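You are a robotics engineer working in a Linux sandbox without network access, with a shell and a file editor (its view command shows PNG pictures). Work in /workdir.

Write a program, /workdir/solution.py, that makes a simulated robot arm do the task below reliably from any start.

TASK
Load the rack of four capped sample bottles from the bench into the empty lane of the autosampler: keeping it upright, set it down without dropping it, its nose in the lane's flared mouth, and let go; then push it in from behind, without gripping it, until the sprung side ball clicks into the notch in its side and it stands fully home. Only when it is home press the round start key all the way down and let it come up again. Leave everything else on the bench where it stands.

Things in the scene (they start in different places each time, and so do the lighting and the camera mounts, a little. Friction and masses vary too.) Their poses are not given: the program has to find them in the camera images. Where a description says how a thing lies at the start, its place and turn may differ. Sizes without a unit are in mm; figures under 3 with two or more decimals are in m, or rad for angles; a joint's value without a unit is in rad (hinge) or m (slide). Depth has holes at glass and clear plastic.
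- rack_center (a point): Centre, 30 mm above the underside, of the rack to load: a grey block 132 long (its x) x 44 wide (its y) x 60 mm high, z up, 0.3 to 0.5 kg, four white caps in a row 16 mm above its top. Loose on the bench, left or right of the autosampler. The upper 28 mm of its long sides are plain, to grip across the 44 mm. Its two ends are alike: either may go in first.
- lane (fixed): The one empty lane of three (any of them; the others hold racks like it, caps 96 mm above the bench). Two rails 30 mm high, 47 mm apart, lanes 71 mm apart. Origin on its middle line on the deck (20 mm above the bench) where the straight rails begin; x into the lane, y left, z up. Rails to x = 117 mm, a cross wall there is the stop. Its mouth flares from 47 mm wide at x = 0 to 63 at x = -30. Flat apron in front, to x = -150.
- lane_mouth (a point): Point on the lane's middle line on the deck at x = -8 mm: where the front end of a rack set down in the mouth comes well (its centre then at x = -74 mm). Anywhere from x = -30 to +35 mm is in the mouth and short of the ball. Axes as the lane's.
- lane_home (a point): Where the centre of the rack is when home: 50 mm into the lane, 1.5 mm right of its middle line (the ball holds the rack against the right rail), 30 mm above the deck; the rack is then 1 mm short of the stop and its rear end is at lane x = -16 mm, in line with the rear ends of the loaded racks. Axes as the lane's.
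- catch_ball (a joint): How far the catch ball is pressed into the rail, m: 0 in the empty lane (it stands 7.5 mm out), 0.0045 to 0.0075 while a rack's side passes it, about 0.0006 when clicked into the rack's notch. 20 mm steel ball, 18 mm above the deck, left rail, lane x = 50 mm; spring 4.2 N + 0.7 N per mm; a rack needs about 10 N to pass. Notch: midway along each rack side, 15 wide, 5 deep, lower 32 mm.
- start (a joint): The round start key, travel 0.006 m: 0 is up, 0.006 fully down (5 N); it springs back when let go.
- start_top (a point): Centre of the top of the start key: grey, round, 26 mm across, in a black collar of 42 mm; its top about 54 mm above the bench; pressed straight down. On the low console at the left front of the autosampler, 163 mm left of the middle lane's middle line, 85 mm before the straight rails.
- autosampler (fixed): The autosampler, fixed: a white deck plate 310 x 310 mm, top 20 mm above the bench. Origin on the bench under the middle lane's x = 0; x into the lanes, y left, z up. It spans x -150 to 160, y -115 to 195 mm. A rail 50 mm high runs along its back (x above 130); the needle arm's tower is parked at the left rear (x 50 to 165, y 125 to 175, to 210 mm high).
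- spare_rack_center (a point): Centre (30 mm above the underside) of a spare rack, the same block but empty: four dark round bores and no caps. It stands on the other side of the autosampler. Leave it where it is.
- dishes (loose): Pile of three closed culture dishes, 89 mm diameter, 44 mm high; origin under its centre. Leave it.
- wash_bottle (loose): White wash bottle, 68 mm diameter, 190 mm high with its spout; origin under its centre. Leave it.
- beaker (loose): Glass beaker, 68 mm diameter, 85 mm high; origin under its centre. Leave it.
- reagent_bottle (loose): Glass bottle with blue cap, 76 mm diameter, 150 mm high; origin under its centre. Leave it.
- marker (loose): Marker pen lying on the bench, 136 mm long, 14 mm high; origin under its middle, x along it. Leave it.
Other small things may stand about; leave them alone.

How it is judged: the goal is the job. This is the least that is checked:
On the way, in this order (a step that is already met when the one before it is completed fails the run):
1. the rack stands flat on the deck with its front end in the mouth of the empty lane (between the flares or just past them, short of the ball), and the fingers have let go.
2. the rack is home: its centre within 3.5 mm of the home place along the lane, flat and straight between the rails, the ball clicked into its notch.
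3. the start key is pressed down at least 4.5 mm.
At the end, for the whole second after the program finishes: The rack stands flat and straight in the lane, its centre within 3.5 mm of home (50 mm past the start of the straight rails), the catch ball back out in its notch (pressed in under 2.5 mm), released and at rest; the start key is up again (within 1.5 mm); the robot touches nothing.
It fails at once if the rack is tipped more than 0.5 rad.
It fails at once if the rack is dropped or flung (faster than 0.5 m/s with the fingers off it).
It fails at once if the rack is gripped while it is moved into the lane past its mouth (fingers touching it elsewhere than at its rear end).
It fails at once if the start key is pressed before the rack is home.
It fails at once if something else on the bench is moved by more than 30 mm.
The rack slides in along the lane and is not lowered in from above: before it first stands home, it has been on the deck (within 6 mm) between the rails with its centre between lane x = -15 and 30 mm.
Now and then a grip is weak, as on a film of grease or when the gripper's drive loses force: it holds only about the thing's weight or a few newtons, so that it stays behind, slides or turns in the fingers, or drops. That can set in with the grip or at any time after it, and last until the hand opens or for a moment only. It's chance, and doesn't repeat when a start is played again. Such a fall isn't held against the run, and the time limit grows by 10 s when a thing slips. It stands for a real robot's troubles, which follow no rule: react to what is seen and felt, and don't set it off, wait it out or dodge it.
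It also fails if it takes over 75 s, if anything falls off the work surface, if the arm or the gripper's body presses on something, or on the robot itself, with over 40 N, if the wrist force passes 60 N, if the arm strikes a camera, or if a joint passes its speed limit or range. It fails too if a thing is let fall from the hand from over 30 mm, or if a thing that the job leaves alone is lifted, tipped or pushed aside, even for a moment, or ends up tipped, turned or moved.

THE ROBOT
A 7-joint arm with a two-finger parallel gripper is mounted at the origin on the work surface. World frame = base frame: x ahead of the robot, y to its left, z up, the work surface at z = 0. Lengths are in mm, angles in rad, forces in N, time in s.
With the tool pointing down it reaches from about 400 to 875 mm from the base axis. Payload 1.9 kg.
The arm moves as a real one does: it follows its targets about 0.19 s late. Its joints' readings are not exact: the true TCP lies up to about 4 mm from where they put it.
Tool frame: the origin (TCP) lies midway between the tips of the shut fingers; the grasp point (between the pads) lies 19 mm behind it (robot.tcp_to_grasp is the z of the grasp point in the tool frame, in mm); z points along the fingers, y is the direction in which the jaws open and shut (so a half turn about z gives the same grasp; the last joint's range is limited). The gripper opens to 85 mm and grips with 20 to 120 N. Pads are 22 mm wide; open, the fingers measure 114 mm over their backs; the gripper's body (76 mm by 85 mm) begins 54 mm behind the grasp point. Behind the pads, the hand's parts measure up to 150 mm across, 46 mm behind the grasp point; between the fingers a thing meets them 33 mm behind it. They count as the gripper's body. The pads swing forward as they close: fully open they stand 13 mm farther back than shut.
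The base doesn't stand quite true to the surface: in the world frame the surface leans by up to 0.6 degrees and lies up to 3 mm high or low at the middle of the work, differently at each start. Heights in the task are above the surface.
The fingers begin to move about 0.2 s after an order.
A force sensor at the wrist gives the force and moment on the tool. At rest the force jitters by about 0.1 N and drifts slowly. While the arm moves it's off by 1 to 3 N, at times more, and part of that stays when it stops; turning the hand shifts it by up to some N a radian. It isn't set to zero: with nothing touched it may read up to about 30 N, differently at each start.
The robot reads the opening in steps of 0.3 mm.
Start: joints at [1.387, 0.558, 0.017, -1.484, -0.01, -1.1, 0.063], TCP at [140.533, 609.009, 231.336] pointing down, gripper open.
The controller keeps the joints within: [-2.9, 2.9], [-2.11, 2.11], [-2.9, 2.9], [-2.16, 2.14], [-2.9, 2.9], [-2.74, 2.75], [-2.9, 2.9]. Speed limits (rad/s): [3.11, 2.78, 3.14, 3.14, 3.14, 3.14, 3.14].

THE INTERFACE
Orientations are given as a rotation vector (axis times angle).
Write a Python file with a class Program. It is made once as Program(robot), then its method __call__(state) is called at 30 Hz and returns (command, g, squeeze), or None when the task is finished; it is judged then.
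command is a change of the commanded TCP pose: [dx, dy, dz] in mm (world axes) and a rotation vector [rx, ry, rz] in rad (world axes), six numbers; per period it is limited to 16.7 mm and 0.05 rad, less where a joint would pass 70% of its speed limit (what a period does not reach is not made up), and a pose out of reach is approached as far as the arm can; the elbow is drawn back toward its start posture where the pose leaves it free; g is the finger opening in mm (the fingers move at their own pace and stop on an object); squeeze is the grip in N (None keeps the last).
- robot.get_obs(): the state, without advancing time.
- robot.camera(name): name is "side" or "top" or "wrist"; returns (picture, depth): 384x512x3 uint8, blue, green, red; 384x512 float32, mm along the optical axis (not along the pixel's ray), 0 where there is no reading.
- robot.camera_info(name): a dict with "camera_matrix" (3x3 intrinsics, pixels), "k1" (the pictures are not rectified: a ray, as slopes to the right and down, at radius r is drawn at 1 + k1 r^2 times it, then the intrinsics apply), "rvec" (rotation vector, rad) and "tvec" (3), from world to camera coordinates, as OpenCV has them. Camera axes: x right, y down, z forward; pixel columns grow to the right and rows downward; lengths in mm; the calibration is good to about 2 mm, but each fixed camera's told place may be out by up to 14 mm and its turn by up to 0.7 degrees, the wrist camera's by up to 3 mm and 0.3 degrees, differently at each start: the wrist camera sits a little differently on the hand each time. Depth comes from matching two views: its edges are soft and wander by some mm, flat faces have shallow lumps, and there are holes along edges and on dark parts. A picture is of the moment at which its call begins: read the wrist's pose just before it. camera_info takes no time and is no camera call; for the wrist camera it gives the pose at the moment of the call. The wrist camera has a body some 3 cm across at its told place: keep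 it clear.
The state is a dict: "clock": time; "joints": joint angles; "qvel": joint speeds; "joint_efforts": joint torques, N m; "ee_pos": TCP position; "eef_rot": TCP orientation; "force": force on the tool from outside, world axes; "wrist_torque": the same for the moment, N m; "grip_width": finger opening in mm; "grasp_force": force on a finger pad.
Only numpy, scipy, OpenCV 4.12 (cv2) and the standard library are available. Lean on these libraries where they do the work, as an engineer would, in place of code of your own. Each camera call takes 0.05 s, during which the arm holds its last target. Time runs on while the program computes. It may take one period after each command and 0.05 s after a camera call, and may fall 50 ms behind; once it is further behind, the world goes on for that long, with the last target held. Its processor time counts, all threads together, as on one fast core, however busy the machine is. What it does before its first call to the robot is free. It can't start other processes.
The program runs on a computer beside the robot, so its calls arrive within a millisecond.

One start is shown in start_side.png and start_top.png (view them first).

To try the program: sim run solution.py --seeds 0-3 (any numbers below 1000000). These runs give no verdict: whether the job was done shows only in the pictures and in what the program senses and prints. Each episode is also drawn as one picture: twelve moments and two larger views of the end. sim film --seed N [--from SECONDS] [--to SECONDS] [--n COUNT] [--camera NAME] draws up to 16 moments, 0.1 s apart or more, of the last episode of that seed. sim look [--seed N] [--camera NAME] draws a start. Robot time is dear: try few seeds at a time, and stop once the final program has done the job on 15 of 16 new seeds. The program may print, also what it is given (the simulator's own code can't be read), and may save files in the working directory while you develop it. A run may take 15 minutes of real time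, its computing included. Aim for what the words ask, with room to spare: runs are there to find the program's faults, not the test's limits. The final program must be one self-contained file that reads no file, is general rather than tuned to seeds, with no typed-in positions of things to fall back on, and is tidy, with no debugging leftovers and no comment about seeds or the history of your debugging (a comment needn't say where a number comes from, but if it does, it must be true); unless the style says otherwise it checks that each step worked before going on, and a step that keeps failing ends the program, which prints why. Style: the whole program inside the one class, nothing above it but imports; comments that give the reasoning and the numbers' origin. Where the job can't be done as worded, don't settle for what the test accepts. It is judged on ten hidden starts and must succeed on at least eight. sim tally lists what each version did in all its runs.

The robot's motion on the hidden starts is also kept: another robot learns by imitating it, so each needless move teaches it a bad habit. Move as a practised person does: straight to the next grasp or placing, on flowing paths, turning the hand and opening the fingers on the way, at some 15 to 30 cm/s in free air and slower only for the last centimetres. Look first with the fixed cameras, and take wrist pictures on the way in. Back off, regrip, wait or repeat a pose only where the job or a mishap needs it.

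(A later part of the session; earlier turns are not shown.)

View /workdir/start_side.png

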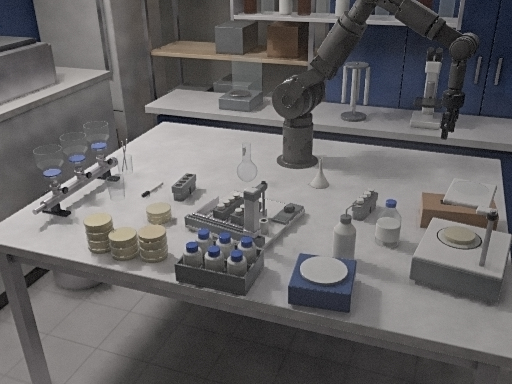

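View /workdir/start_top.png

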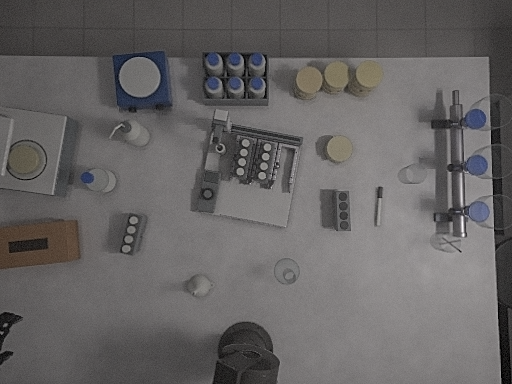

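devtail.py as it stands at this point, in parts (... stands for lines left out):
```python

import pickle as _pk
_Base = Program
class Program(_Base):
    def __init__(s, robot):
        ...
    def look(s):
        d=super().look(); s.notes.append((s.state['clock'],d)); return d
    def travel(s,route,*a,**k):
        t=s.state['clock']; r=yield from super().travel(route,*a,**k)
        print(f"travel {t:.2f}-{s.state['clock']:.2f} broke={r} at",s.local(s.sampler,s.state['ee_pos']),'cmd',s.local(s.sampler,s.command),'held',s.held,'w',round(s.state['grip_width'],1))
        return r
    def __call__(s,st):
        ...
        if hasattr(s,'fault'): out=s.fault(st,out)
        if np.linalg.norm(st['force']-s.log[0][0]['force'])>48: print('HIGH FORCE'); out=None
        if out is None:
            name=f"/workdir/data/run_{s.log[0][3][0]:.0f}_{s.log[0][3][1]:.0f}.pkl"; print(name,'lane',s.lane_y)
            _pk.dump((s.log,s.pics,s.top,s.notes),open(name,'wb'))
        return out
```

View /workdir/pics/film_11_27.png

```bash
cd /workdir; python3 v3.py data/run_560_380.pkl; python3 -c "
import pickle,numpy as np
from solution import Program
np.set_printoptions(precision=1,suppress=True,linewidth=200)
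log,pics,top,notes=pickle.load(open('data/run_560_380.pkl','rb'));p=Program(None)
for i,(t,d) in enumerate(notes): print(i,round(t,2),*p.local(log[-1][2],d))
"
```

View /workdir/a.png

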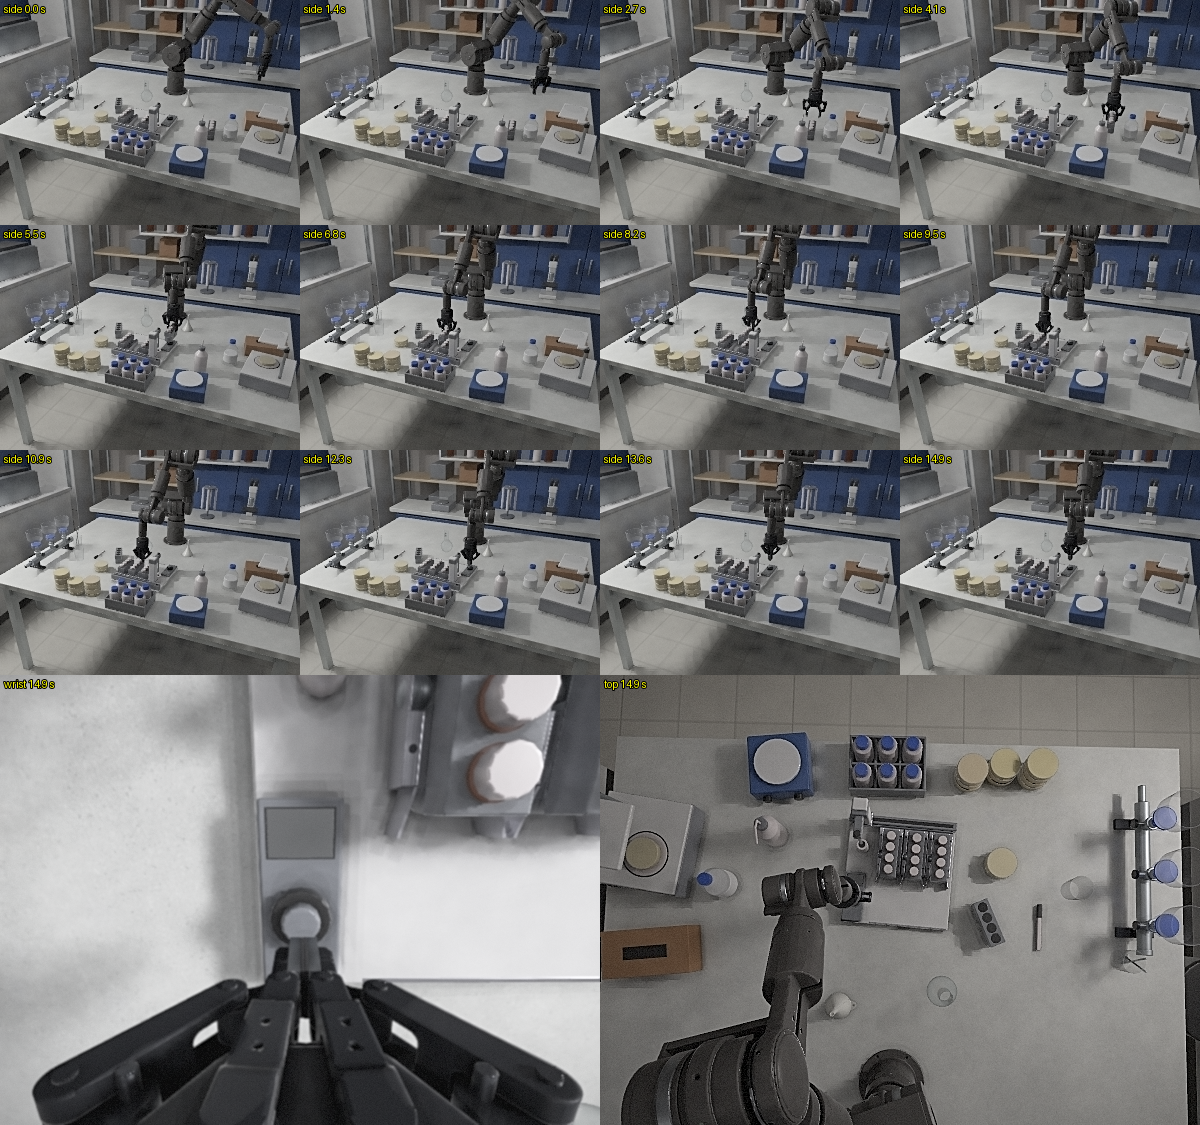

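```text
0 1.58 [-110.8  424.4   78.7] [-80.4 430.1  79.1]
1 1.83 [-111.4  424.1   78.4] [-81.  429.6  78.8] [-50.6 434.8  79.3]
2 2.08 [-111.2  423.6   77.9] [-81.4 428.8  78.4] [-51.  434.6  78.7] [-20.6 439.8  79.2]
3 2.33 [-111.5  423.2   77.6] [-80.9 428.9  77.9] [-50.9 434.3  78.5] [-20.9 439.5  78.9]
4 2.58 [-81.4 428.8  77.9] [-50.9 434.3  78.2] [-20.7 439.6  78.7]
5 4.03 [-53.8 429.5 110. ] [-23.6 435.  110.1]
6 4.28 [-81.9 416.6 141.4] [-51.3 422.  141.9] [-20.8 427.4 142.6]
7 4.53 [-59.7 378.2 147.8] [-29.3 382.8 148.3]
8 4.78 [-83.6 163.4  54.6] [-68.5 324.4 148.5] [-37.9 327.8 148.9]
9 5.03 [-83.9 163.3  54. ] [-77.8 269.8 148.3] [-47.  271.7 148.8]
10 5.28 [-84.2 163.2  53.6] [-85.2 213.  146.9] [-54.4 214.1 147.3]
11 5.53 [-86.7 157.  146.2] [-55.9 157.7 146.6]
12 5.78 [-86.  100.8 142.7] [-84.9 162.2  52.8] [-55.3 101.5 143.2]
13 6.03 [-84.7  44.8 132.1] [-85.3 161.9  52.6] [-54.   45.3 132.9]
14 6.28 [-85.4   5.2 114.8] [-54.5   5.5 115.3]
15 10.5 [  3.4 -72.4  94.9] [ 4.5 -1.7 94.9] [ 2.9 69.  94.8] [ 34.3 -72.5  95.2] [35.2 -1.4 95.2] [33.8 69.3 95.1] [ 65.1 -72.3  95.5] [65.  -1.5 95.5] [64.6 69.1 95.4]
16 10.92 [  3.4 -72.6  94.9] [ 3.7 -1.7 94.8] [ 2.9 68.9 94.8] [ 34.4 -72.4  95.3] [34.4 -1.6 95.2] [33.9 69.  95.1]
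17 11.17 [  3.2 -72.6  95. ] [ 3.4 -1.7 95. ] [ 2.8 69.1 94.9] [ 34.3 -72.4  95.4] [34.2 -1.7 95.3] [33.8 69.1 95.2]
18 11.42 [-85.  162.   52.6] [ 3.4 -1.6 95.3] [ 2.9 69.1 95.2]
19 11.67 [ 3.3 69.3 95.6]
20 11.92 [ 3.5 69.5 96. ]
21 13.57 [ 3.4 69.3 96.1]
```

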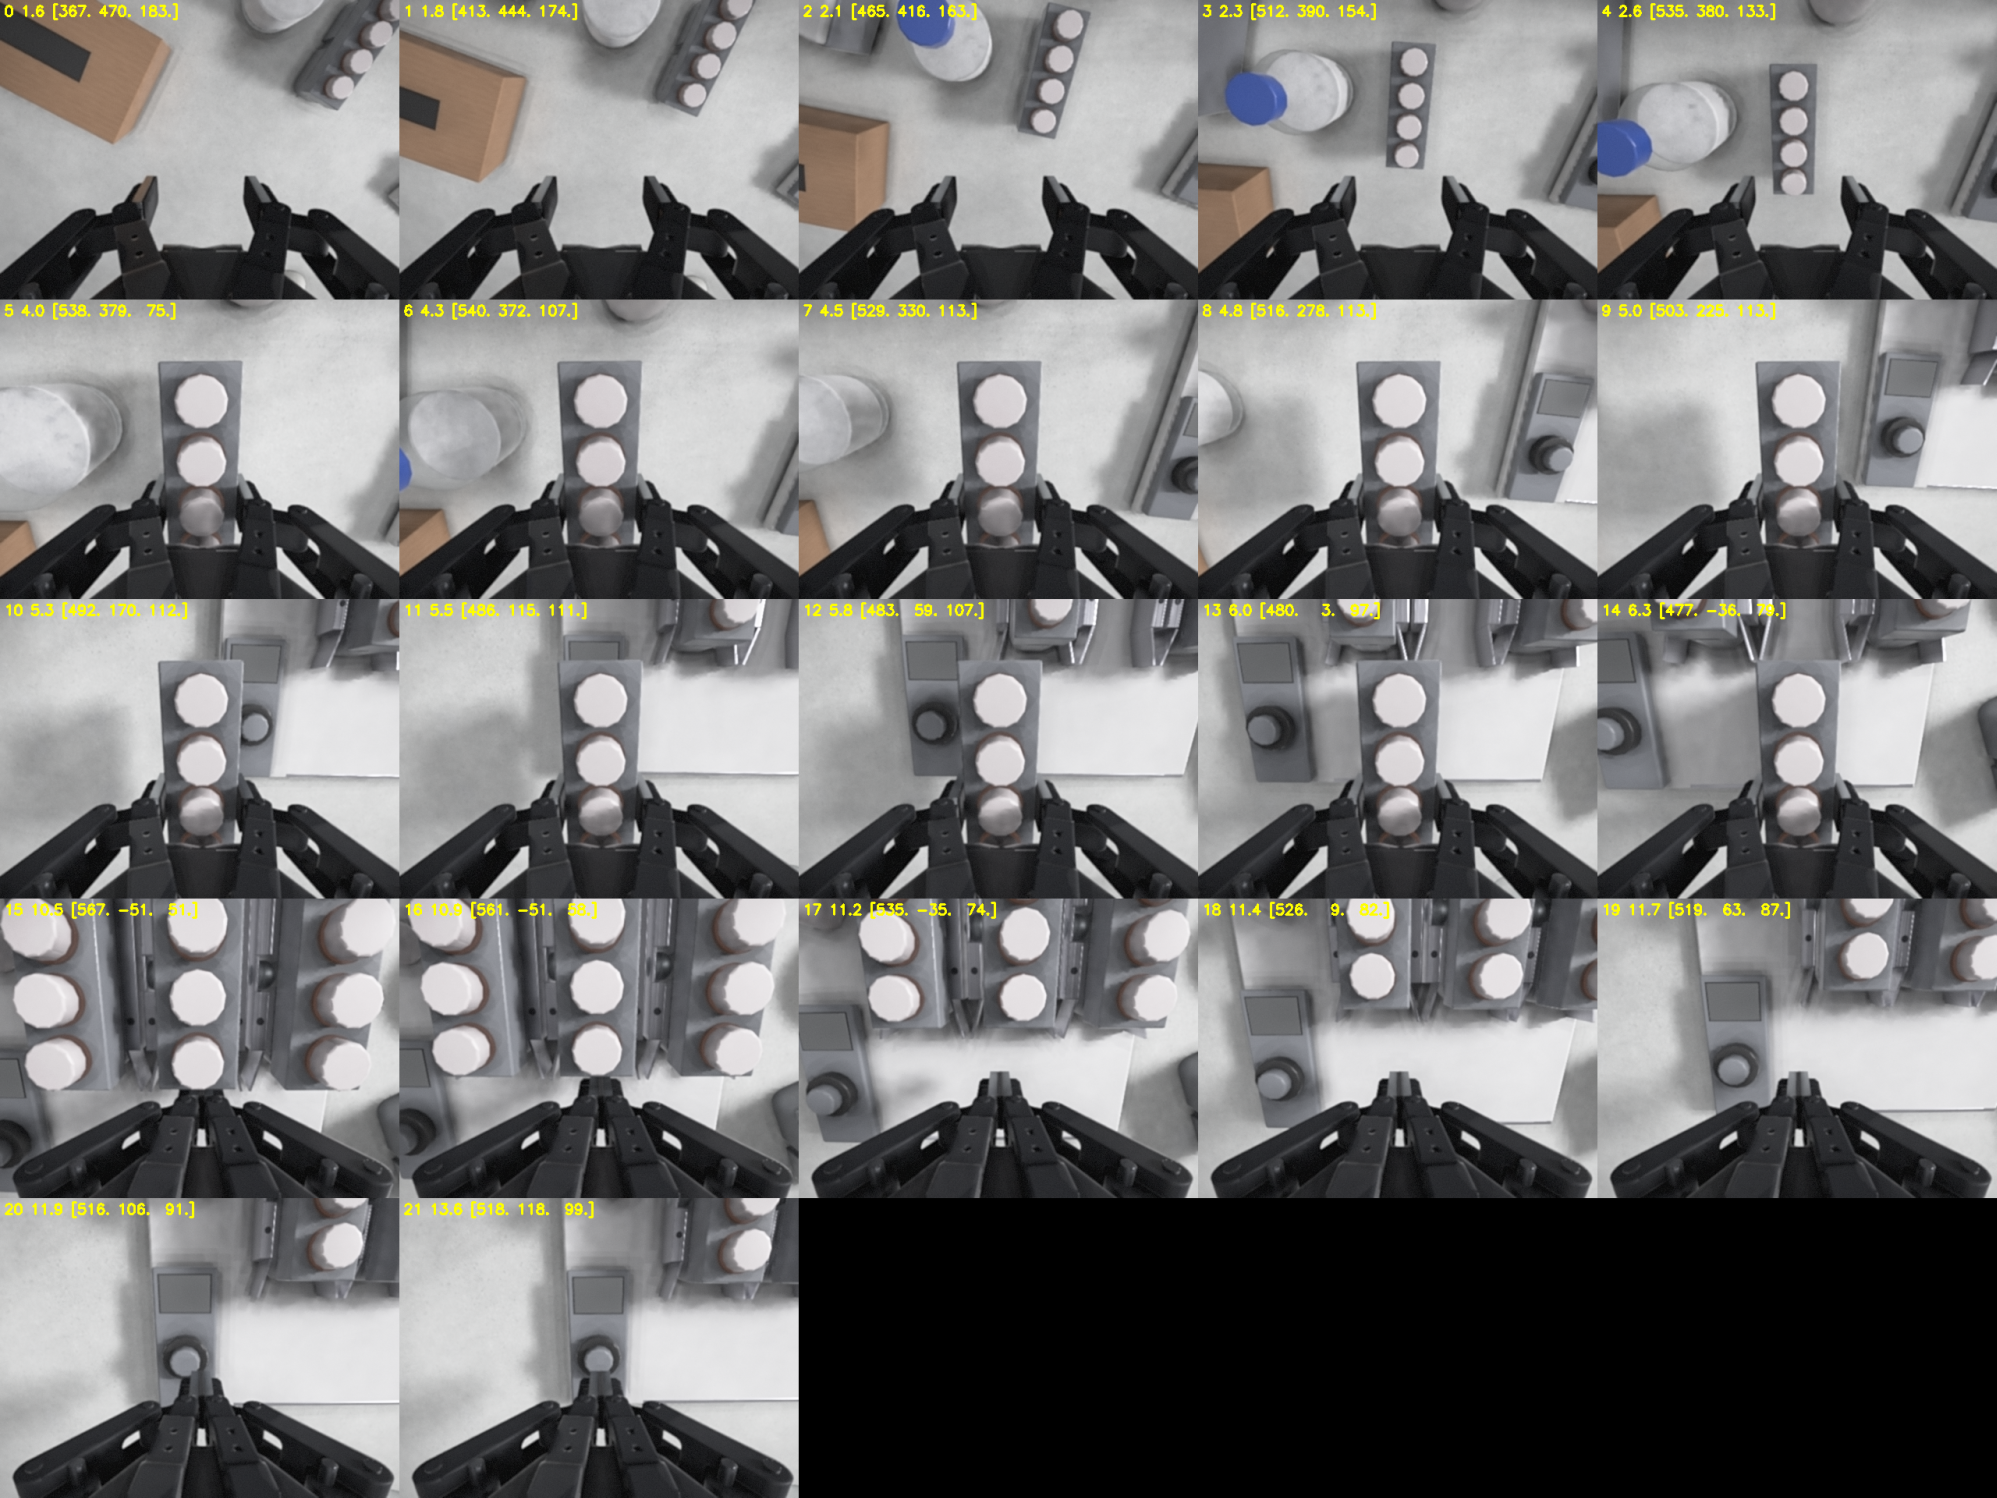

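```bash
cd /workdir; python3 - <<'E'
s=open('solution.py').read()
a=s.index("    # TCP above the rack's underside"); b=s.index("    # ------------------------------------------------------------------- motion")
s=s[:a]+'''    # TCP above the rack's underside: the pads lie on the plain upper 28 mm
    # and the caps stay 10 mm short of the palm.
    GRIP_Z = 34.0
    # 8 mm spare on each side; any wider brings the knuckles near a neighbour.
    OPENING = 60.0
    # Squeezing swings the pads forward and presses the rack on the bench, so
    # the grip is firm only while the rack is in the air.
    LIGHT_GRIP, FIRM_GRIP = 22.0, 50.0
    # The carried rack's underside clears the key by 14 mm. The fingertips are
    # then above the caps of a rack that has dropped, and cannot sweep it over.
    CARRY_Z = 68.0
    # The rack's centre while it travels sideways (nose 10 mm clear of the
    # flares) and when set down (nose at x = -11, 4 mm spare on each side).
    TRAVEL_X, PLACE_X = -106.0, -77.0
    # TCP above the deck for the push: low enough not to tip the rack over the
    # ball (18 mm), high enough that only the pads are level with the rack.
    PUSH_Z = 26.0
    PUSH_LEAN = 0.07                    # so that the tips bear, not the pads' tops

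    # Speeds, mm/s. The arm is stiff and stops 0.2 s late, so that meeting
    # something hard costs about 3 N for each mm/s: hence TOUCH.
    FAST, CARRY, BRISK, NEAR, TOUCH = 280.0, 220.0, 170.0, 100.0, 6.0
    ACCELERATION = 700.0
    TURN_ARM = 220.0                    # mm of path that a radian counts for
    PICTURE_TIME = 0.05
    UP = np.array([0.0, 0.0, 1.0])
    GRIPS, TRIES = 5, 3

    def __init__(self, robot):
        self.robot = robot
        self.rays = {}
        self.state = self.clock = None
        self.time = 0.0                 # time along the paths
        self.next_picture = 0.0
        self.forces = deque(maxlen=8)
        self.target = self.command = None
        self.opening, self.squeeze = self.OPENING, self.LIGHT_GRIP
        self.rack = self.sampler = None             # frames, at their undersides
        self.rack_seen = self.sampler_seen = False  # by the wrist camera
        self.lane_y = None
        self.landmarks = None           # key and loaded caps in the sampler's frame
        self.tall = None                # x, y of whatever reaches up near the camera
        self.held = None                # rack's underside centre in the hand's frame
        self.job = self.run()

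    def __call__(self, state):
        if self.state is None:
            self.command = self.hand_pose(state)
            self.target = self.command.copy()
        else:
            # Time lost in a long computation is not made up with a jump.
            self.time += np.clip(state["clock"] - self.clock, 0.0, 0.05)
        self.state, self.clock = state, state["clock"]
        self.forces.append(np.array(state["force"]))
        try:
            next(self.job)
        except StopIteration:
            return None
        except self.Failed as why:
            self.say(f"giving up, {why}")
            return None
        # Stay under the controller's limits, so that its pose remains known.
        step = self.target - self.command
        step /= max(1.0, np.linalg.norm(step[:3]) / 16.0, np.linalg.norm(step[3:]) / 0.045)
        turn = self.attitude(self.command + step) * self.attitude(self.command).inv()
        self.command = self.command + step
        return np.r_[step[:3], turn.as_rotvec()], self.opening, self.squeeze

    def say(self, text):
        print(f"{self.clock:.1f} s: {text}")

    # ------------------------------------------------------------------ the job
    # The steps are generators that yield once per control period.

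    def run(self):
        self.survey()
        yield
        yield from self.approach()
        for _ in range(self.GRIPS):
            if (yield from self.grip()) and not (yield from self.carry()):
                yield from self.rescue()
            if not (yield from self.release()):
                yield from self.search()
            if self.in_mouth():
                break
            self.say("the rack is not in the lane's mouth; gripping it anew")
            yield from self.return_to_rack()
        else:
            raise self.Failed("the rack could not be brought to the lane's mouth")
        yield from self.push_home()
        yield from self.press_start()
        self.say("the rack is home and the start key has been pressed")

    def approach(self):
        """From the start to the rack's sides, looking on the way."""
        # For a rack on the right, swing over the apron: the straight line passes
        # too near the base, and from up there the lanes are in view.
        across = self.local(self.sampler, self.rack)[1] < 0

        def route():
            way = [self.pose(self.sampler, -85.0, 120.0, 195.0)] if across else []
            return way + [self.grip_pose(175.0, back=35.0), self.grip_pose(90.0), self.grip_pose()]

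        def watch():
            here = self.state["ee_pos"]
            near = min(np.linalg.norm((here - place)[:2])
                       for place in (self.rack[:3], self.world(self.sampler, [-85.0, 60.0, 0])))
            if near < 170.0 and here[2] - self.rack[2] > 125.0 and self.picture_due(0.3):
                discs = self.look()
                self.update_sampler(discs)
                self.update_rack(discs, 45.0)
            return self.command[2] - self.rack[2] < 115.0 and not self.rack_seen

        speeds = [self.FAST] * (1 + across) + [self.BRISK, self.NEAR]
        if (yield from self.travel(route, speeds, watch, blend=120.0)):
            yield from self.search()
            yield from self.return_to_rack()

    def grip_pose(self, z=GRIP_Z - 1.5, back=0.0):
        """At the rack's middle, unless that puts the camera near something tall:
        15 mm for the camera's body and 33 for a thin spout that depth may miss."""
        for x in (0.0, -8.0, -16.0, -24.0):
            camera = self.world(self.rack, [x + self.CAMERA_AHEAD, 0, 0])[:2]
            if not np.any(np.linalg.norm(self.tall - camera, axis=1) < 48.0):
                break
        return self.pose(self.rack, x - back, 0, z)

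    def grip(self):
        """Closes on the rack, rising a little as the pads swing forward."""
        self.opening = 0.0
        risen = self.command + [0, 0, 2.0, 0, 0]
        self.held = self.local(risen, self.rack)
        yield from self.travel(lambda: [risen], [1.5 * self.TOUCH])
        yield from self.wait(0.5, self.gripping)
        if not self.gripping():
            self.say("the fingers have no firm hold of the rack")
        return self.gripping()

    def gripping(self):
        return abs(self.state["grip_width"] - 44.0) < 4.0 and self.state["grasp_force"] > 10.0

    def holding(self, x, y, z):
        """Hand pose that puts the held rack at x, y, z of the sampler's frame."""
        return self.pose(self.sampler, *(np.array([x, y, z]) - self.held))

    def carried(self):
        """Where the command is taking the held rack, in the sampler's frame."""
        return self.local(self.sampler, self.world(self.command, self.held))

    def carry(self):
        """Takes the rack to the lane's mouth and sets it down; False on a mishap."""
        x, y, z = self.local(self.sampler, self.rack)
        on_apron = z > self.DECK - 6.0 and x < self.TRAVEL_X + 8.0 and -100.0 < y < 105.0
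        height = z + 12.0 if on_apron else max(self.CARRY_Z, z + 15.0)
        lift = self.command + [0, 0, height - z, 0, 0]
        stations = [(self.TRAVEL_X, self.lane_y, height),
                    (self.PLACE_X, self.lane_y, self.DECK + 2.0),
                    (self.PLACE_X, self.lane_y, self.DECK - 5.0)]
        # A rack that stands well forward is drawn back before it passes the
        # needle's tower (y to 175) or the loaded racks (y from -95).
        if x > self.TRAVEL_X + 5.0 and not -145.0 < y < 220.0:
            stations.insert(0, (self.TRAVEL_X, np.clip(y, -145.0, 220.0), height))
        speeds = [130.0] + [self.CARRY] * (len(stations) - 2) + [self.NEAR, self.TOUCH]
        touched = self.touch_sensor(4.0)
        gripped_at, start_z = self.held.copy(), self.command[2]
        mishap, blind = None, 0

        def watch():
            nonlocal mishap, blind
            at = self.carried()
            landing = at[0] > self.PLACE_X - 3.0 and abs(at[1] - self.lane_y) < 5.0 and at[2] < self.DECK + 4.0
            if landing:
                return touched(True)
            airborne = self.state["ee_pos"][2] > start_z + 5.0
            if airborne:
                self.squeeze = self.FIRM_GRIP
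            if airborne and at[2] > self.DECK + 8.0 and self.picture_due(0.3):
                discs = self.look()
                self.update_sampler(discs)
                blind = 0 if self.update_held(discs) else blind + 1
            if not self.gripping():
                mishap = "the grip has given way"
            elif blind > 1 or np.linalg.norm(self.held - gripped_at) > 6.0:
                mishap = "the rack has slipped in the fingers"
            elif touched(False) and airborne:
                mishap = "the rack has met something"
            return mishap

        yield from self.travel(lambda: [lift] + [self.holding(*s) for s in stations], speeds, watch, blend=26.0)
        if mishap:
            self.say(mishap)
            return False
        self.ease_off()
        return True

    def rescue(self):
        """Sets a slipping rack down on the nearest flat place, bench or apron."""
        def lost():
            return self.state["grip_width"] < 8.0

        # If the caps are not to be seen, the rack may hang by them, 35 mm lower.
        if not self.update_held(self.look()):
            self.held[2] = -self.GRIP_Z - 35.0
        x, y, z = self.carried()
        way = []
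        if -150.0 < y < 245.0:
            floor = self.sampler[2] + self.DECK
            if x > self.TRAVEL_X + 6.0 and z < self.CARRY_Z - 15.0 and abs(y - self.lane_y) < 8.0:
                way.append(self.holding(x, self.lane_y, max(z, self.DECK + 2.0)))
            else:
                height = max(z, self.KEY[2] + 8.0 if y > 105.0 else self.DECK + 6.0)
                way.append(self.holding(x, y, height))
                way.append(self.holding(self.TRAVEL_X, np.clip(y, -85.0, 90.0), height))
        else:
            floor = self.rack[2]
        spot = way[-1] if way else self.command
        slow_from = min(spot[2], floor - self.held[2] + 4.0)
        way += [np.r_[spot[:2], level, spot[3:]] for level in (slow_from, floor + self.GRIP_Z - 4.0)]
        touched = self.touch_sensor(12.0)

        def watch():
            landing = self.command[2] <= slow_from and np.linalg.norm((self.command - spot)[:2]) < 3.0
            if landing:
                self.squeeze = self.LIGHT_GRIP      # lets a rack that has turned come flat
            return touched(landing) or lost()

        speeds = [self.BRISK] * (len(way) - 2) + [self.NEAR, 1.5 * self.TOUCH]
        yield from self.travel(lambda: way, speeds, watch, blend=10.0)
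        if not lost():
            self.ease_off()

    def release(self):
        """Lets go. True if the rack is then seen standing between the fingers."""
        self.opening, self.squeeze = self.OPENING, self.LIGHT_GRIP
        yield from self.wait(1.0, lambda: self.state["grip_width"] > 47.0)
        model, seen = self.caps_in_hand(self.look())
        if len(seen) < 2 or np.ptp(seen[:, 2]) > 2.5:
            return False
        rack = self.fit_frame(model, seen)
        if abs(rack[3] - self.command[3]) > 0.1 or rack[2] - self.sampler[2] > self.DECK + 6.0:
            return False
        self.rack = rack
        return True

    def search(self):
        """Rises and looks for a rack whose place is not known."""
        x, y = self.command[:2]
        yaw = self.command[3]
        for height in (170.0, 230.0, 290.0):
            view = np.array([x, y, self.sampler[2] + height, yaw, 0.0])
            yield from self.travel(lambda: [view], [self.BRISK])
            yield from self.wait(0.15)
            if self.update_rack(self.look(), 250.0):
                return
        raise self.Failed("the rack is not to be seen standing upright")

    def return_to_rack(self):
        """Back to the rack's sides: straight down if the fingers are over them."""
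        way = [self.grip_pose()]
        if self.command[2] > self.rack[2] + self.CAP_TOP + 10.0:
            way.insert(0, self.grip_pose(self.CAP_TOP + 30.0))
        yield from self.travel(lambda: way, [self.BRISK, self.NEAR][-len(way):], blend=12.0)

    def in_mouth(self):
        x, y, z = self.local(self.sampler, self.world(self.rack, [self.RACK_HALF_LENGTH, 0, 0]))
        return (-26.0 < x < 30.0 and abs(y - self.lane_y) < 8.0 and abs(z - self.DECK) < 5.0
                and abs(self.rack[3] - self.sampler[3]) < 0.08)

    def push_home(self):
        """Slips the fingers off the rack's rear, shuts them and pushes."""
        y, z = self.lane_y, self.DECK + self.PUSH_Z
        reach = self.RACK_HALF_LENGTH + self.PAD_HALF_WIDTH     # from the TCP to the rack's centre
        rear = self.local(self.sampler, self.rack)[0] - reach
        home = self.HOME_X - reach
        level = min(self.command[2] - self.rack[2], self.CAP_TOP + 30.0)
        way = [self.pose(self.rack, 12.0 - reach, 0, level), self.pose(self.sampler, rear - 9.0, y, z)]

        def shut_when_clear():
            # The fingers lag as much as the arm, so they shut only once clear.
            if self.local(self.sampler, self.command)[0] < rear:
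                self.opening = 0.0

        yield from self.travel(lambda: way, [self.BRISK, self.BRISK], shut_when_clear)
        yield from self.wait(1.0, lambda: self.state["grip_width"] < 40.0)
        if self.state["grip_width"] >= 40.0:
            raise self.Failed("the fingers do not shut behind the rack")
        rest = self.force()
        for _ in range(self.TRIES):
            yield from self.push(rest, home)
            discs = self.look()
            self.update_sampler(discs)
            row = self.world(self.sampler, self.cap_row(self.HOME_X, y + self.HOME_Y, self.DECK))
            # The first cap has to be among those found, and the hand right behind it.
            found, _ = self.match(row, discs, 2.5)
            x = self.local(self.sampler, self.state["ee_pos"])[0]
            if found[0] and x > home - 8.0:
                return
            self.say("the rack is not home; pushing again")
            yield from self.travel(lambda: [self.pose(self.sampler, x - 12.0, y, z, self.PUSH_LEAN)], [self.NEAR])
            yield from self.wait(0.3)
        raise self.Failed("the rack will not go home")

    def push(self, rest, home):
        """One stroke: over the ball, through the click, lightly against the stop."""
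        y, z = self.lane_y + self.HOME_Y, self.DECK + self.PUSH_Z
        start = self.local(self.sampler, self.command)[0]
        clicked = False

        def watch():
            nonlocal clicked
            resistance = (rest - self.state["force"]) @ self.axes(self.sampler)[0]
            # The ball's drag ends some 4 mm short of home, as it enters the notch.
            if self.local(self.sampler, self.state["ee_pos"])[0] > home - 9.0:
                clicked = clicked or resistance < 3.0
                return resistance > (7.0 if clicked else 24.0)
            return resistance > 32.0

        # The hand leans only once under way, as the arm has little reach to spare
        # near the base, and it rises a little so as not to press the rack down.
        legs = [(min(start + 50.0, home - 7.0), z), (home - 4.0, z + 1.5), (home + 7.0, z + 1.5)]
        yield from self.travel(lambda: [self.pose(self.sampler, x, y, h, self.PUSH_LEAN) for x, h in legs],
                               [self.NEAR, 85.0, 2 * self.TOUCH], watch, blend=5.0)
        self.ease_off()

    def press_start(self):
        x, y, z = self.KEY
        # First back and up, out from between the flares.
        way = [(-62.0, self.lane_y, z + 14.0), (x, y, z + 32.0)]
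        for _ in range(self.TRIES):
            stations = way + [(x, y, z + 4.0), (x, y, z - 2.0), (x, y, z - 12.0)]
            touched = self.touch_sensor(8.0)        # the spring takes 5 N at most

            def watch():
                at = self.local(self.sampler, self.command)
                if at[2] > z + 15.0 and abs(at[1] - y) > 30.0 and self.picture_due(0.3):
                    self.update_sampler(self.look())
                pressing = at[2] < z + 4.0 and abs(at[1] - y) < 5.0
                return touched(pressing) and at[0] < -50.0

            speeds = [self.BRISK, self.CARRY][:len(way)] + [self.NEAR, 30.0, self.TOUCH]
            felt = yield from self.travel(lambda: [self.pose(self.sampler, *s) for s in stations],
                                          speeds, watch, blend=40.0)
            self.ease_off()
            # The travel is 6 mm, of which the camera's mounting may hide 3.
            depth = z - self.local(self.sampler, self.state["ee_pos"])[2]
            above = self.target + [0, 0, 45.0, 0, 0]
            yield from self.travel(lambda: [above], [self.BRISK])
            yield from self.wait(0.1)
            if felt and 2.5 < depth < 10.5 and self.key_is_up():
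                return
            self.say("the start key did not go down and up again")
            self.update_sampler(self.look())
            way = [(x, y, z + 32.0)]
        raise self.Failed("the start key could not be worked")

'''+s[b:]
s=s.replace('''        self.target = np.r_[self.state["ee_pos"], self.command[3:]]
''','''        self.target = np.r_[self.state["ee_pos"], self.command[3:]]
''')
s=s.replace("        start = self.command.copy()\n        poses","        start = self.target.copy()\n        poses")
s=s.replace("min(blend, 0.48 * legs[i - 1], 0.48 * legs[i])","min(blend, 0.48 * legs[i - 1], 0.48 * legs[i], 0.4 * speeds[i])")
s=s.replace('''    def touch_sensor(self, direction, threshold):
        """Returns touched(armed). The sensor's zero wanders as the arm moves,
        so it is taken anew for as long as no contact is expected."""
        zero = self.force()

        def touched(armed):
            if not armed:
                zero[:] = self.force()
            return (self.state["force"] - zero) @ direction > (threshold if armed else 35.0)
        return touched
''','''    def touch_sensor(self, threshold):
        """Returns touched(expected): an upward force over threshold where a
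        contact is expected, a knock from any side elsewhere. The sensor's zero
        wanders as the arm moves, so it is taken anew until contact is expected."""
        zero = self.force()

        def touched(expected):
            if not expected:
                zero[:] = self.force()
            force = self.state["force"] - zero
            return np.linalg.norm(force) > 20.0 or (expected and force[2] > threshold)
        return touched
''')
s=s.replace("    UP = np.array([0.0, 0.0, 1.0])\n","")
s=s.replace('''    def heading(self, frame):
        return self.axes(frame)[0]

''','')
s=s.replace('''        picture, depth = self.robot.camera(name)
''','''        picture, depth = self.robot.camera(name)
        self.time += self.PICTURE_TIME      # the path keeps its pace across the call
        self.clock += self.PICTURE_TIME
''')
s=s.replace("        if not self.sampler_seen:\n            key =","        if not (self.sampler_seen or self.rack_seen):\n            key =")
s=s.replace("""            self.sampler[:3] += seen[0] - key
            self.sampler_seen = True
            if not self.rack_seen:
                self.rack[:3] += seen[0] - key
""","""            self.sampler[:3] += seen[0] - key
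            self.rack[:3] += seen[0] - key
""")
s=s.replace("discs, 9.0)\n        if found.any():\n","discs, 8.0 if self.sampler_seen else 14.0)\n        if found.any():\n            self.sampler_seen = True\n")
s=s.replace("so the first fix has to come from the key.","so the first fix comes from the key or the rack.")
s=s[:s.index("    def update_rack")]+'''    def update_rack(self, discs, gate):
        """Takes a whole row of caps within gate of the hand or the rack's last
        place for the rack, unless it is one of those already loaded."""
        for row in self.find_rows(discs, 3.0):
            frame = self.fit_frame(self.cap_row(), row)
            shift = frame[:3] - self.rack[:3]
            loaded = self.match(self.world(self.sampler, self.landmarks[1:]), row, 15.0)[0].any()
            away = min(np.linalg.norm(shift), np.linalg.norm((frame[:2] - self.command[:2])))
            if away < gate and not loaded:
                if not (self.sampler_seen or self.rack_seen):
                    self.sampler[:3] += shift
                self.rack, self.rack_seen = frame, True
                return True
        return False

    def caps_in_hand(self, discs):
        """The caps seen where the held rack's should be, or below there: their
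        places in the rack's frame and in the world."""
        expected = self.world(self.hand_pose(self.state), self.cap_row(*self.held))
        discs = discs[np.abs(discs[:, 2] - expected[0, 2]) < 42.0]
        flat = np.array([1.0, 1.0, 0.0])
        gaps = np.linalg.norm((discs[:, None] - expected) * flat, axis=2)
        ours = gaps.min(axis=1) < 12.0
        return self.cap_row()[gaps.argmin(axis=1)[ours]], discs[ours]

    def update_held(self, discs):
        """Follows the rack in the hand; if it has turned, its lower end counts."""
        model, seen = self.caps_in_hand(discs)
        if len(seen) < 2:
            return False
        offsets = self.local(self.hand_pose(self.state), seen) - model
        slope, middle = np.polyfit(model[:, 0], offsets[:, 2], 1)
        self.held = offsets.mean(axis=0)
        if abs(slope) > 0.05:               # less than that is noise in the depth
            self.held[2] = middle - abs(slope) * self.RACK_HALF_LENGTH
        return True

    def key_is_up(self):
        """The fingers hide part of the key, so its height is read off the rest."""
        _, points, valid, _ = self.capture("wrist")
        p = self.local(self.sampler, points[valid][::2]) - self.KEY
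        z = p[(np.hypot(p[:, 0], p[:, 1]) < 9.0) & (p[:, 2] < 8.0), 2]
        return len(z) > 10 and np.median(z) > -3.0
'''
open('solution.py','w').write(s)
s=open('devtail.py').read()
s=s.replace("broke={r} at\"","broke={r} at\"").replace("print(name,'lane',s.lane_y)","print(name,'lane',s.lane_y); s.summary()")
s+='''
    def summary(s):
        f0=s.log[0][0]['force']; T=np.array([l[0]['clock'] for l in s.log]); F=np.array([np.linalg.norm(l[0]['force']-f0) for l in s.log])
        pk=[(round(float(T[i]),1),round(float(F[i]))) for i in range(len(F)) if F[i]>12 and F[i]==F[max(0,i-10):i+10].max()]
        S=s.log[-1][2]; m=99
        for st,c,_,_,h,g in s.log:
            if h is not None and g==0 and 40<st['grip_width']<48:
                x,y,z=s.local(S,s.world(s.hand_pose(st),h+[66,0,0]))
                if z<51 and -31<x<10 and abs(y-s.lane_y)<30: m=min(m,23.5-8*min(x,0)/30-22-abs(y-s.lane_y))
        print('peaks',pk,f"flare clearance {m:.1f} q3max {max(abs(l[0]['joints'][2]) for l in s.log):.2f} late {np.sum(np.diff(T)>0.09)}")
'''
s=s.replace("t=s.state['clock']; r=yield from super().travel(route,*a,**k)\n        print(","t=s.state['clock']; r=yield from super().travel(route,*a,**k)\n        if VERB: print(").replace("_Base = Program","_Base = Program; VERB=1")
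open('devtail.py','w').write(s)
E
sh mk.sh; sim run dev.py --seeds 1-4
```

```text
seed 1: ran (44.92 s)
  peaks (forces smoothed over 0.04 s; joint_speed as a share of its limit): {'wrist_N': 31.57, 'joint_speed': 0.22}
  printed:
    travel 0.08-5.10 broke=False at [-239.4 -222.9   45.4] cmd [-240.8 -222.1   33.9] held None w 60.0
    travel 5.10-5.37 broke=False at [-240.6 -221.9   35.8] cmd [-240.8 -222.1   35.9] held [  0.    0.  -34.5] w 51.8
    travel 5.43-6.08 broke=True at [-240.7 -219.    84.7] cmd [-233.3 -209.8  101. ] held [  0.    0.  -34.5] w 43.0
    6.1 s: the rack has slipped in the fingers
    travel 6.08-10.88 broke=True at [-233.1 -209.5   35.9] cmd [-233.3 -209.8   33.1] held [  0.   0. -69.] w 43.0
    travel 11.15-12.23 broke=False at [-235.  -205.8  155.3] cmd [-233.1 -209.5  170. ] held [  0.   0. -69.] w 60.0
    travel 12.40-13.05 broke=False at [-233.7 -210.4  219. ] cmd [-233.1 -209.5  230. ] held [  0.   0. -69.] w 60.0
    13.3 s: the rack is not in the lane's mouth; gripping it anew
    travel 13.22-14.93 broke=False at [-232.5 -207.2   43.9] cmd [-232.7 -207.4   33.9] held [  0.   0. -69.] w 60.0
    travel 14.93-15.20 broke=False at [-232.9 -207.    35.7] cmd [-232.7 -207.4   35.9] held [  0.    0.  -34.5] w 51.8
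    travel 15.27-15.92 broke=True at [-233.1 -203.5   84.2] cmd [-225.2 -195.1  101. ] held [  0.    0.  -34.5] w 43.0
    16.0 s: the rack has slipped in the fingers
    travel 15.92-20.72 broke=True at [-225.  -194.8   35.9] cmd [-225.2 -195.1   33.2] held [  0.   0. -69.] w 43.0
    travel 20.98-22.07 broke=False at [-226.9 -190.8  155.2] cmd [-225.  -194.8  170. ] held [  0.   0. -69.] w 60.0
    travel 22.23-22.88 broke=False at [-224.  -194.3  218.6] cmd [-225.  -194.8  230. ] held [  0.   0. -69.] w 60.0
    23.1 s: the rack is not in the lane's mouth; gripping it anew
    travel 23.05-24.77 broke=False at [-224.  -192.6   43.8] cmd [-224.2 -192.7   33.9] held [  0.   0. -69.] w 60.0
    travel 24.77-25.03 broke=False at [-224.3 -192.4   35.6] cmd [-224.2 -192.7   35.9] held [  0.    0.  -34.5] w 51.8
    travel 25.10-25.75 broke=True at [-224.8 -188.6   84. ] cmd [-216.7 -180.5  101. ] held [  0.    0.  -34.5] w 43.0
    25.8 s: the rack has slipped in the fingers
    travel 25.75-30.55 broke=True at [-216.5 -180.3   35.8] cmd [-216.7 -180.5   33.1] held [  0.   0. -69.] w 43.0
    travel 30.82-31.90 broke=False at [-218.5 -176.   155. ] cmd [-216.5 -180.3  170. ] held [  0.   0. -69.] w 60.0
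    travel 32.07-32.72 broke=False at [-216.  -180.   218.7] cmd [-216.5 -180.3  230. ] held [  0.   0. -69.] w 60.0
    32.9 s: the rack is not in the lane's mouth; gripping it anew
    travel 32.88-34.60 broke=False at [-215.6 -178.    43.8] cmd [-215.8 -178.1   33.8] held [  0.   0. -69.] w 60.0
    travel 34.60-34.87 broke=False at [-216.  -177.8   35.5] cmd [-215.8 -178.1   35.8] held [  0.    0.  -34.5] w 51.8
    travel 34.93-35.58 broke=True at [-216.6 -174.    83.9] cmd [-208.4 -166.   100.9] held [  0.    0.  -34.5] w 43.0
    35.6 s: the rack has slipped in the fingers
    travel 35.58-40.38 broke=True at [-208.2 -165.7   35.7] cmd [-208.4 -166.    33. ] held [  0.   0. -69.] w 43.0
    travel 40.65-41.77 broke=False at [-210.1 -161.9  158.6] cmd [-208.2 -165.7  170. ] held [  0.   0. -69.] w 60.0
    travel 41.93-42.58 broke=False at [-207.5 -165.4  218.7] cmd [-208.2 -165.7  230. ] held [  0.   0. -69.] w 60.0
    travel 42.75-43.40 broke=False at [-207.2 -164.8  278.8] cmd [-208.2 -165.7  290. ] held [  0.   0. -69.] w 60.0
    43.6 s: giving up, the rack is not to be seen standing upright
    /workdir/data/run_373_-249.pkl lane 0.0
    peaks [(5.6, 14), (11.1, 31), (15.4, 14), (20.9, 31), (25.2, 14), (30.8, 31), (35.1, 15), (40.5, 32)] flare clearance 99.0 q3max 0.46 late 4
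seed 2: ran (59.44 s, 0.09 s of it while the program computed)
  peaks (forces smoothed over 0.04 s; joint_speed as a share of its limit): {'wrist_N': 30.59, 'joint_speed': 0.15}
  printed:
    travel 0.08-3.47 broke=False at [-151.5  285.6   42.6] cmd [-151.1  284.9   32.7] held None w 60.0
    travel 3.47-3.73 broke=False at [-152.1  285.5   33.7] cmd [-151.1  284.9   34.7] held [ -0.    0.  -34.5] w 51.8
    travel 3.80-4.45 broke=True at [-153.   281.8   82.6] cmd [-149.3  270.6  100.5] held [ -0.    0.  -34.5] w 43.0
    4.5 s: the rack has slipped in the fingers
    travel 4.45-9.38 broke=True at [-149.2  270.9   33.5] cmd [-149.3  270.6   31. ] held [ -0.   0. -69.] w 43.0
    travel 9.65-10.77 broke=False at [-151.1  269.1  158. ] cmd [-149.2  270.9  170. ] held [ -0.   0. -69.] w 60.0
    travel 10.93-11.58 broke=False at [-148.4  270.8  219.2] cmd [-149.2  270.9  230. ] held [ -0.   0. -69.] w 60.0
    11.8 s: the rack is not in the lane's mouth; gripping it anew
    travel 11.75-13.47 broke=False at [-147.7  269.3   43. ] cmd [-147.9  269.    32.1] held [ -0.   0. -69.] w 60.0
    travel 13.47-13.73 broke=False at [-148.1  269.1   33.9] cmd [-147.9  269.    34.1] held [  0.    0.  -34.5] w 51.8
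    travel 13.80-14.45 broke=True at [-149.2  267.4   82.9] cmd [-146.3  256.2  100.5] held [  0.    0.  -34.5] w 43.0
    14.5 s: the rack has slipped in the fingers
    travel 14.45-19.25 broke=True at [-146.2  256.6   34.2] cmd [-146.3  256.2   31.6] held [  0.   0. -69.] w 43.0
    travel 19.52-20.63 broke=False at [-149.4  256.8  158.3] cmd [-146.2  256.6  170. ] held [  0.   0. -69.] w 60.0
    travel 20.80-21.45 broke=False at [-145.8  257.2  219. ] cmd [-146.2  256.6  230. ] held [  0.   0. -69.] w 60.0
    travel 21.62-22.27 broke=False at [-146.1  257.2  279.2] cmd [-146.2  256.6  290. ] held [  0.   0. -69.] w 60.0
    22.5 s: the rack is not in the lane's mouth; gripping it anew
    travel 22.43-24.52 broke=False at [-145.6  254.4   41.7] cmd [-145.8  254.2   32. ] held [  0.   0. -69.] w 60.0
    travel 24.52-24.78 broke=False at [-146.   254.3   33.6] cmd [-145.8  254.2   34. ] held [  0.    0.  -34.5] w 51.8
    travel 24.85-25.50 broke=True at [-147.2  252.4   82.8] cmd [-144.1  241.   100.4] held [  0.    0.  -34.5] w 43.0
    25.6 s: the rack has slipped in the fingers
    travel 25.50-31.63 broke=True at [-105.9   90.3   55.2] cmd [-106.    90.    52.5] held [  0.   0. -69.] w 43.0
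    travel 31.90-32.88 broke=False at [-109.5   91.6  156.9] cmd [-105.9   90.3  170. ] held [  0.   0. -69.] w 60.0
    travel 33.05-33.70 broke=False at [-105.6   91.   218.8] cmd [-105.9   90.3  230. ] held [  0.   0. -69.] w 60.0
    travel 33.87-34.52 broke=False at [-105.5   89.1  279.1] cmd [-105.9   90.3  290. ] held [  0.   0. -69.] w 60.0
    34.7 s: the rack is not in the lane's mouth; gripping it anew
    travel 34.68-36.63 broke=False at [-105.9   88.2   62.5] cmd [-106.2   87.9   50.7] held [  0.   0. -69.] w 60.0
    travel 36.63-36.90 broke=False at [-106.5   88.1   52.5] cmd [-106.2   87.9   52.7] held [  0.    0.  -34.5] w 51.8
    travel 36.97-37.65 broke=True at [-106.7   48.2   66.6] cmd [-105.9    5.9   65.6] held [  0.    0.  -34.5] w 43.0
    37.7 s: the rack has slipped in the fingers
    travel 37.65-42.88 broke=True at [-106.     6.1   53.6] cmd [-106.     5.9   51.1] held [  0.   0. -69.] w 43.0
    travel 43.15-44.13 broke=False at [-109.8    7.   155.7] cmd [-106.     6.1  170. ] held [  0.   0. -69.] w 60.0
    travel 44.30-44.95 broke=False at [-105.6    6.7  218.7] cmd [-106.     6.1  230. ] held [  0.   0. -69.] w 60.0
    travel 45.12-45.77 broke=False at [-105.7    4.8  279. ] cmd [-106.     6.1  290. ] held [  0.   0. -69.] w 60.0
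    46.0 s: the rack is not in the lane's mouth; gripping it anew
    travel 45.93-47.88 broke=False at [-105.6    4.2   62.9] cmd [-105.9    4.    51.5] held [  0.   0. -69.] w 60.0
    travel 47.88-48.15 broke=False at [-106.1    4.2   53.3] cmd [-105.9    4.    53.5] held [  0.    0.  -34.5] w 51.8
    travel 48.22-48.90 broke=True at [-105.2  -34.8   66. ] cmd [-104.3  -64.7   65. ] held [  0.    0.  -34.5] w 43.0
    48.9 s: the rack has slipped in the fingers
    travel 48.90-54.20 broke=True at [-105.9  -64.4   53.1] cmd [-106.   -64.7   50.9] held [  0.   0. -69.] w 43.0
    travel 54.47-55.45 broke=False at [-109.6  -61.8  155.3] cmd [-105.9  -64.4  170. ] held [  0.   0. -69.] w 60.0
    travel 55.62-56.27 broke=False at [-105.5  -63.8  218.7] cmd [-105.9  -64.4  230. ] held [  0.   0. -69.] w 60.0
    56.5 s: the rack is not in the lane's mouth; gripping it anew
    travel 56.43-58.05 broke=False at [-105.3  -65.9   61. ] cmd [-105.5  -65.9   51.2] held [  0.   0. -69.] w 60.0
    58.0 s: giving up, the rack could not be brought to the lane's mouth
    /workdir/data/run_474_256.pkl lane -71.0
    peaks [(3.8, 14), (9.5, 25), (19.3, 26), (31.7, 27), (37.1, 12), (42.9, 31), (48.4, 14), (54.2, 28)] flare clearance 99.0 q3max 0.33 late 5
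seed 3: ran (26.63 s, 0.07 s of it while the program computed)
  peaks (forces smoothed over 0.04 s; joint_speed as a share of its limit): {'wrist_N': 28.18, 'joint_speed': 0.22}
  printed:
    travel 0.08-5.13 broke=False at [-144.7 -199.3   40.9] cmd [-146.6 -198.7   30.5] held None w 60.0
    travel 5.13-5.40 broke=False at [-146.1 -197.9   32. ] cmd [-146.6 -198.7   32.5] held [ -0.    0.  -34.5] w 51.8
    travel 5.47-6.12 broke=True at [-148.6 -196.2   81.2] cmd [-144.9 -187.6   99.7] held [ -0.    0.  -34.5] w 43.0
    6.2 s: the rack has slipped in the fingers
    travel 6.12-10.98 broke=True at [-144.8 -187.3   32. ] cmd [-144.9 -187.6   29.4] held [ -0.   0. -69.] w 43.0
    travel 11.25-12.37 broke=False at [-148.4 -184.7  156.4] cmd [-144.8 -187.3  170. ] held [ -0.   0. -69.] w 60.0
    travel 12.53-13.18 broke=False at [-144.8 -187.5  219.1] cmd [-144.8 -187.3  230. ] held [ -0.   0. -69.] w 60.0
    travel 13.35-14.00 broke=False at [-144.2 -187.1  278.9] cmd [-144.8 -187.3  290. ] held [ -0.   0. -69.] w 60.0
    14.2 s: the rack is not in the lane's mouth; gripping it anew
    travel 14.17-16.25 broke=False at [-145.4 -187.6   41.1] cmd [-145.6 -187.8   30.6] held [ -0.   0. -69.] w 60.0
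    travel 16.25-16.52 broke=False at [-145.8 -187.4   32.3] cmd [-145.6 -187.8   32.6] held [  0.    0.  -34.5] w 51.8
    travel 16.58-17.23 broke=True at [-147.3 -184.5   81. ] cmd [-143.9 -176.6   99.8] held [  0.    0.  -34.5] w 43.0
    17.3 s: the rack has slipped in the fingers
    travel 17.23-22.03 broke=True at [-143.8 -176.3   32.6] cmd [-143.9 -176.6   30. ] held [  0.   0. -69.] w 43.0
    travel 22.30-23.42 broke=False at [-146.2 -172.3  156.8] cmd [-143.8 -176.3  170. ] held [  0.   0. -69.] w 60.0
    travel 23.58-24.23 broke=False at [-143.2 -175.9  218.8] cmd [-143.8 -176.3  230. ] held [  0.   0. -69.] w 60.0
    travel 24.40-25.05 broke=False at [-142.8 -175.   278.9] cmd [-143.8 -176.3  290. ] held [  0.   0. -69.] w 60.0
    25.3 s: giving up, the rack is not to be seen standing upright
    /workdir/data/run_415_-265.pkl lane 71.0
    peaks [(5.5, 21), (11.1, 27), (22.2, 28)] flare clearance 99.0 q3max 0.47 late 2
seed 4: ran (57.2 s, 0.08 s of it while the program computed)
  peaks (forces smoothed over 0.04 s; joint_speed as a share of its limit): {'wrist_N': 29.77, 'joint_speed': 0.28}
  printed:
    travel 0.08-5.37 broke=False at [-155.6 -239.8   44.3] cmd [-155.7 -240.    33.8] held None w 60.0
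    travel 5.37-5.63 broke=False at [-156.  -239.6   35.6] cmd [-155.7 -240.    35.8] held [ -0.    0.  -34.5] w 51.8
    travel 5.70-6.35 broke=True at [-157.1 -236.9   84.3] cmd [-152.8 -225.9  100.9] held [ -0.    0.  -34.5] w 43.0
    6.4 s: the rack has slipped in the fingers
    travel 6.35-11.15 broke=True at [-152.7 -225.6   35.8] cmd [-152.8 -225.9   33.1] held [ -0.   0. -69.] w 43.0
    travel 11.42-12.50 broke=False at [-156.4 -223.9  155.2] cmd [-152.7 -225.6  170. ] held [ -0.   0. -69.] w 60.0
    travel 12.67-13.32 broke=False at [-153.1 -227.   219.1] cmd [-152.7 -225.6  230. ] held [ -0.   0. -69.] w 60.0
    13.5 s: the rack is not in the lane's mouth; gripping it anew
    travel 13.48-15.20 broke=False at [-152.9 -225.4   43.8] cmd [-153.  -225.6   33.8] held [ -0.   0. -69.] w 60.0
    travel 15.20-15.47 broke=False at [-153.3 -225.3   35.5] cmd [-153.  -225.6   35.8] held [  0.    0.  -34.5] w 51.8
    travel 15.53-16.18 broke=True at [-154.8 -222.1   84.1] cmd [-150.1 -211.6  100.9] held [  0.    0.  -34.5] w 43.0
    16.2 s: the rack has slipped in the fingers
    travel 16.18-20.98 broke=True at [-150.  -211.3   35.7] cmd [-150.1 -211.6   33. ] held [  0.   0. -69.] w 43.0
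    travel 21.25-22.37 broke=False at [-153.  -208.2  158.8] cmd [-150.  -211.3  170. ] held [  0.   0. -69.] w 60.0
    travel 22.53-23.18 broke=False at [-149.2 -210.2  218.8] cmd [-150.  -211.3  230. ] held [  0.   0. -69.] w 60.0
    travel 23.35-24.00 broke=False at [-149.7 -210.8  279. ] cmd [-150.  -211.3  290. ] held [  0.   0. -69.] w 60.0
    24.2 s: the rack is not in the lane's mouth; gripping it anew
    travel 24.17-26.22 broke=False at [-150.  -210.9   45.5] cmd [-150.3 -211.1   33.7] held [  0.   0. -69.] w 60.0
    travel 26.22-26.48 broke=False at [-150.6 -210.8   35.5] cmd [-150.3 -211.1   35.7] held [  0.    0.  -34.5] w 51.8
    travel 26.55-27.20 broke=True at [-152.2 -207.4   83.8] cmd [-147.4 -197.2  100.9] held [  0.    0.  -34.5] w 43.0
    27.2 s: the rack has slipped in the fingers
    travel 27.20-32.00 broke=True at [-147.3 -196.9   35.7] cmd [-147.4 -197.2   32.9] held [  0.   0. -69.] w 43.0
    travel 32.27-33.38 broke=False at [-150.5 -193.7  158.6] cmd [-147.3 -196.9  170. ] held [  0.   0. -69.] w 60.0
    travel 33.55-34.20 broke=False at [-146.9 -196.4  218.8] cmd [-147.3 -196.9  230. ] held [  0.   0. -69.] w 60.0
    34.4 s: the rack is not in the lane's mouth; gripping it anew
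    travel 34.37-36.08 broke=False at [-147.  -196.5   43.7] cmd [-147.1 -196.7   33.7] held [  0.   0. -69.] w 60.0
    travel 36.08-36.35 broke=False at [-147.4 -196.4   35.4] cmd [-147.1 -196.7   35.7] held [  0.    0.  -34.5] w 51.8
    travel 36.42-37.07 broke=True at [-149.  -192.9   83.8] cmd [-144.2 -182.8  100.9] held [  0.    0.  -34.5] w 43.0
    37.1 s: the rack has slipped in the fingers
    travel 37.07-41.87 broke=True at [-144.2 -182.5   35.6] cmd [-144.2 -182.8   32.9] held [  0.   0. -69.] w 43.0
    travel 42.13-43.25 broke=False at [-147.4 -179.4  158.6] cmd [-144.2 -182.5  170. ] held [  0.   0. -69.] w 60.0
    travel 43.42-44.07 broke=False at [-143.7 -182.   218.8] cmd [-144.2 -182.5  230. ] held [  0.   0. -69.] w 60.0
    44.3 s: the rack is not in the lane's mouth; gripping it anew
    travel 44.23-45.95 broke=False at [-144.1 -182.3   43.7] cmd [-144.2 -182.4   33.6] held [  0.   0. -69.] w 60.0
    travel 45.95-46.22 broke=False at [-144.5 -182.1   35.3] cmd [-144.2 -182.4   35.6] held [  0.    0.  -34.5] w 51.8
    travel 46.28-46.93 broke=True at [-146.3 -178.6   83.7] cmd [-141.3 -168.6  100.9] held [  0.    0.  -34.5] w 43.0
    47.0 s: the rack has slipped in the fingers
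    travel 46.93-51.73 broke=True at [-141.3 -168.2   35.6] cmd [-141.3 -168.6   32.8] held [  0.   0. -69.] w 43.0
    travel 52.00-53.12 broke=False at [-144.8 -165.2  158.7] cmd [-141.3 -168.2  170. ] held [  0.   0. -69.] w 60.0
    travel 53.28-53.93 broke=False at [-140.9 -167.7  218.8] cmd [-141.3 -168.2  230. ] held [  0.   0. -69.] w 60.0
    54.1 s: the rack is not in the lane's mouth; gripping it anew
    travel 54.10-55.82 broke=False at [-140.8 -167.8   43.7] cmd [-140.9 -167.9   33.5] held [  0.   0. -69.] w 60.0
    55.8 s: giving up, the rack could not be brought to the lane's mouth
    /workdir/data/run_406_-237.pkl lane 0.0
    peaks [(5.8, 20), (11.3, 29), (15.7, 17), (21.1, 30), (26.7, 18), (32.0, 31), (36.5, 16), (42.0, 30), (46.4, 16)] flare clearance 99.0 q3max 0.33 late 5
seed 1 drawn, picture: /workdir/pics/film_15_1.png
seed 2 drawn, picture: /workdir/pics/film_15_2.png
seed 3 drawn, picture: /workdir/pics/film_15_3.png
seed 4 drawn, picture: /workdir/pics/film_15_4.png
4 run
```

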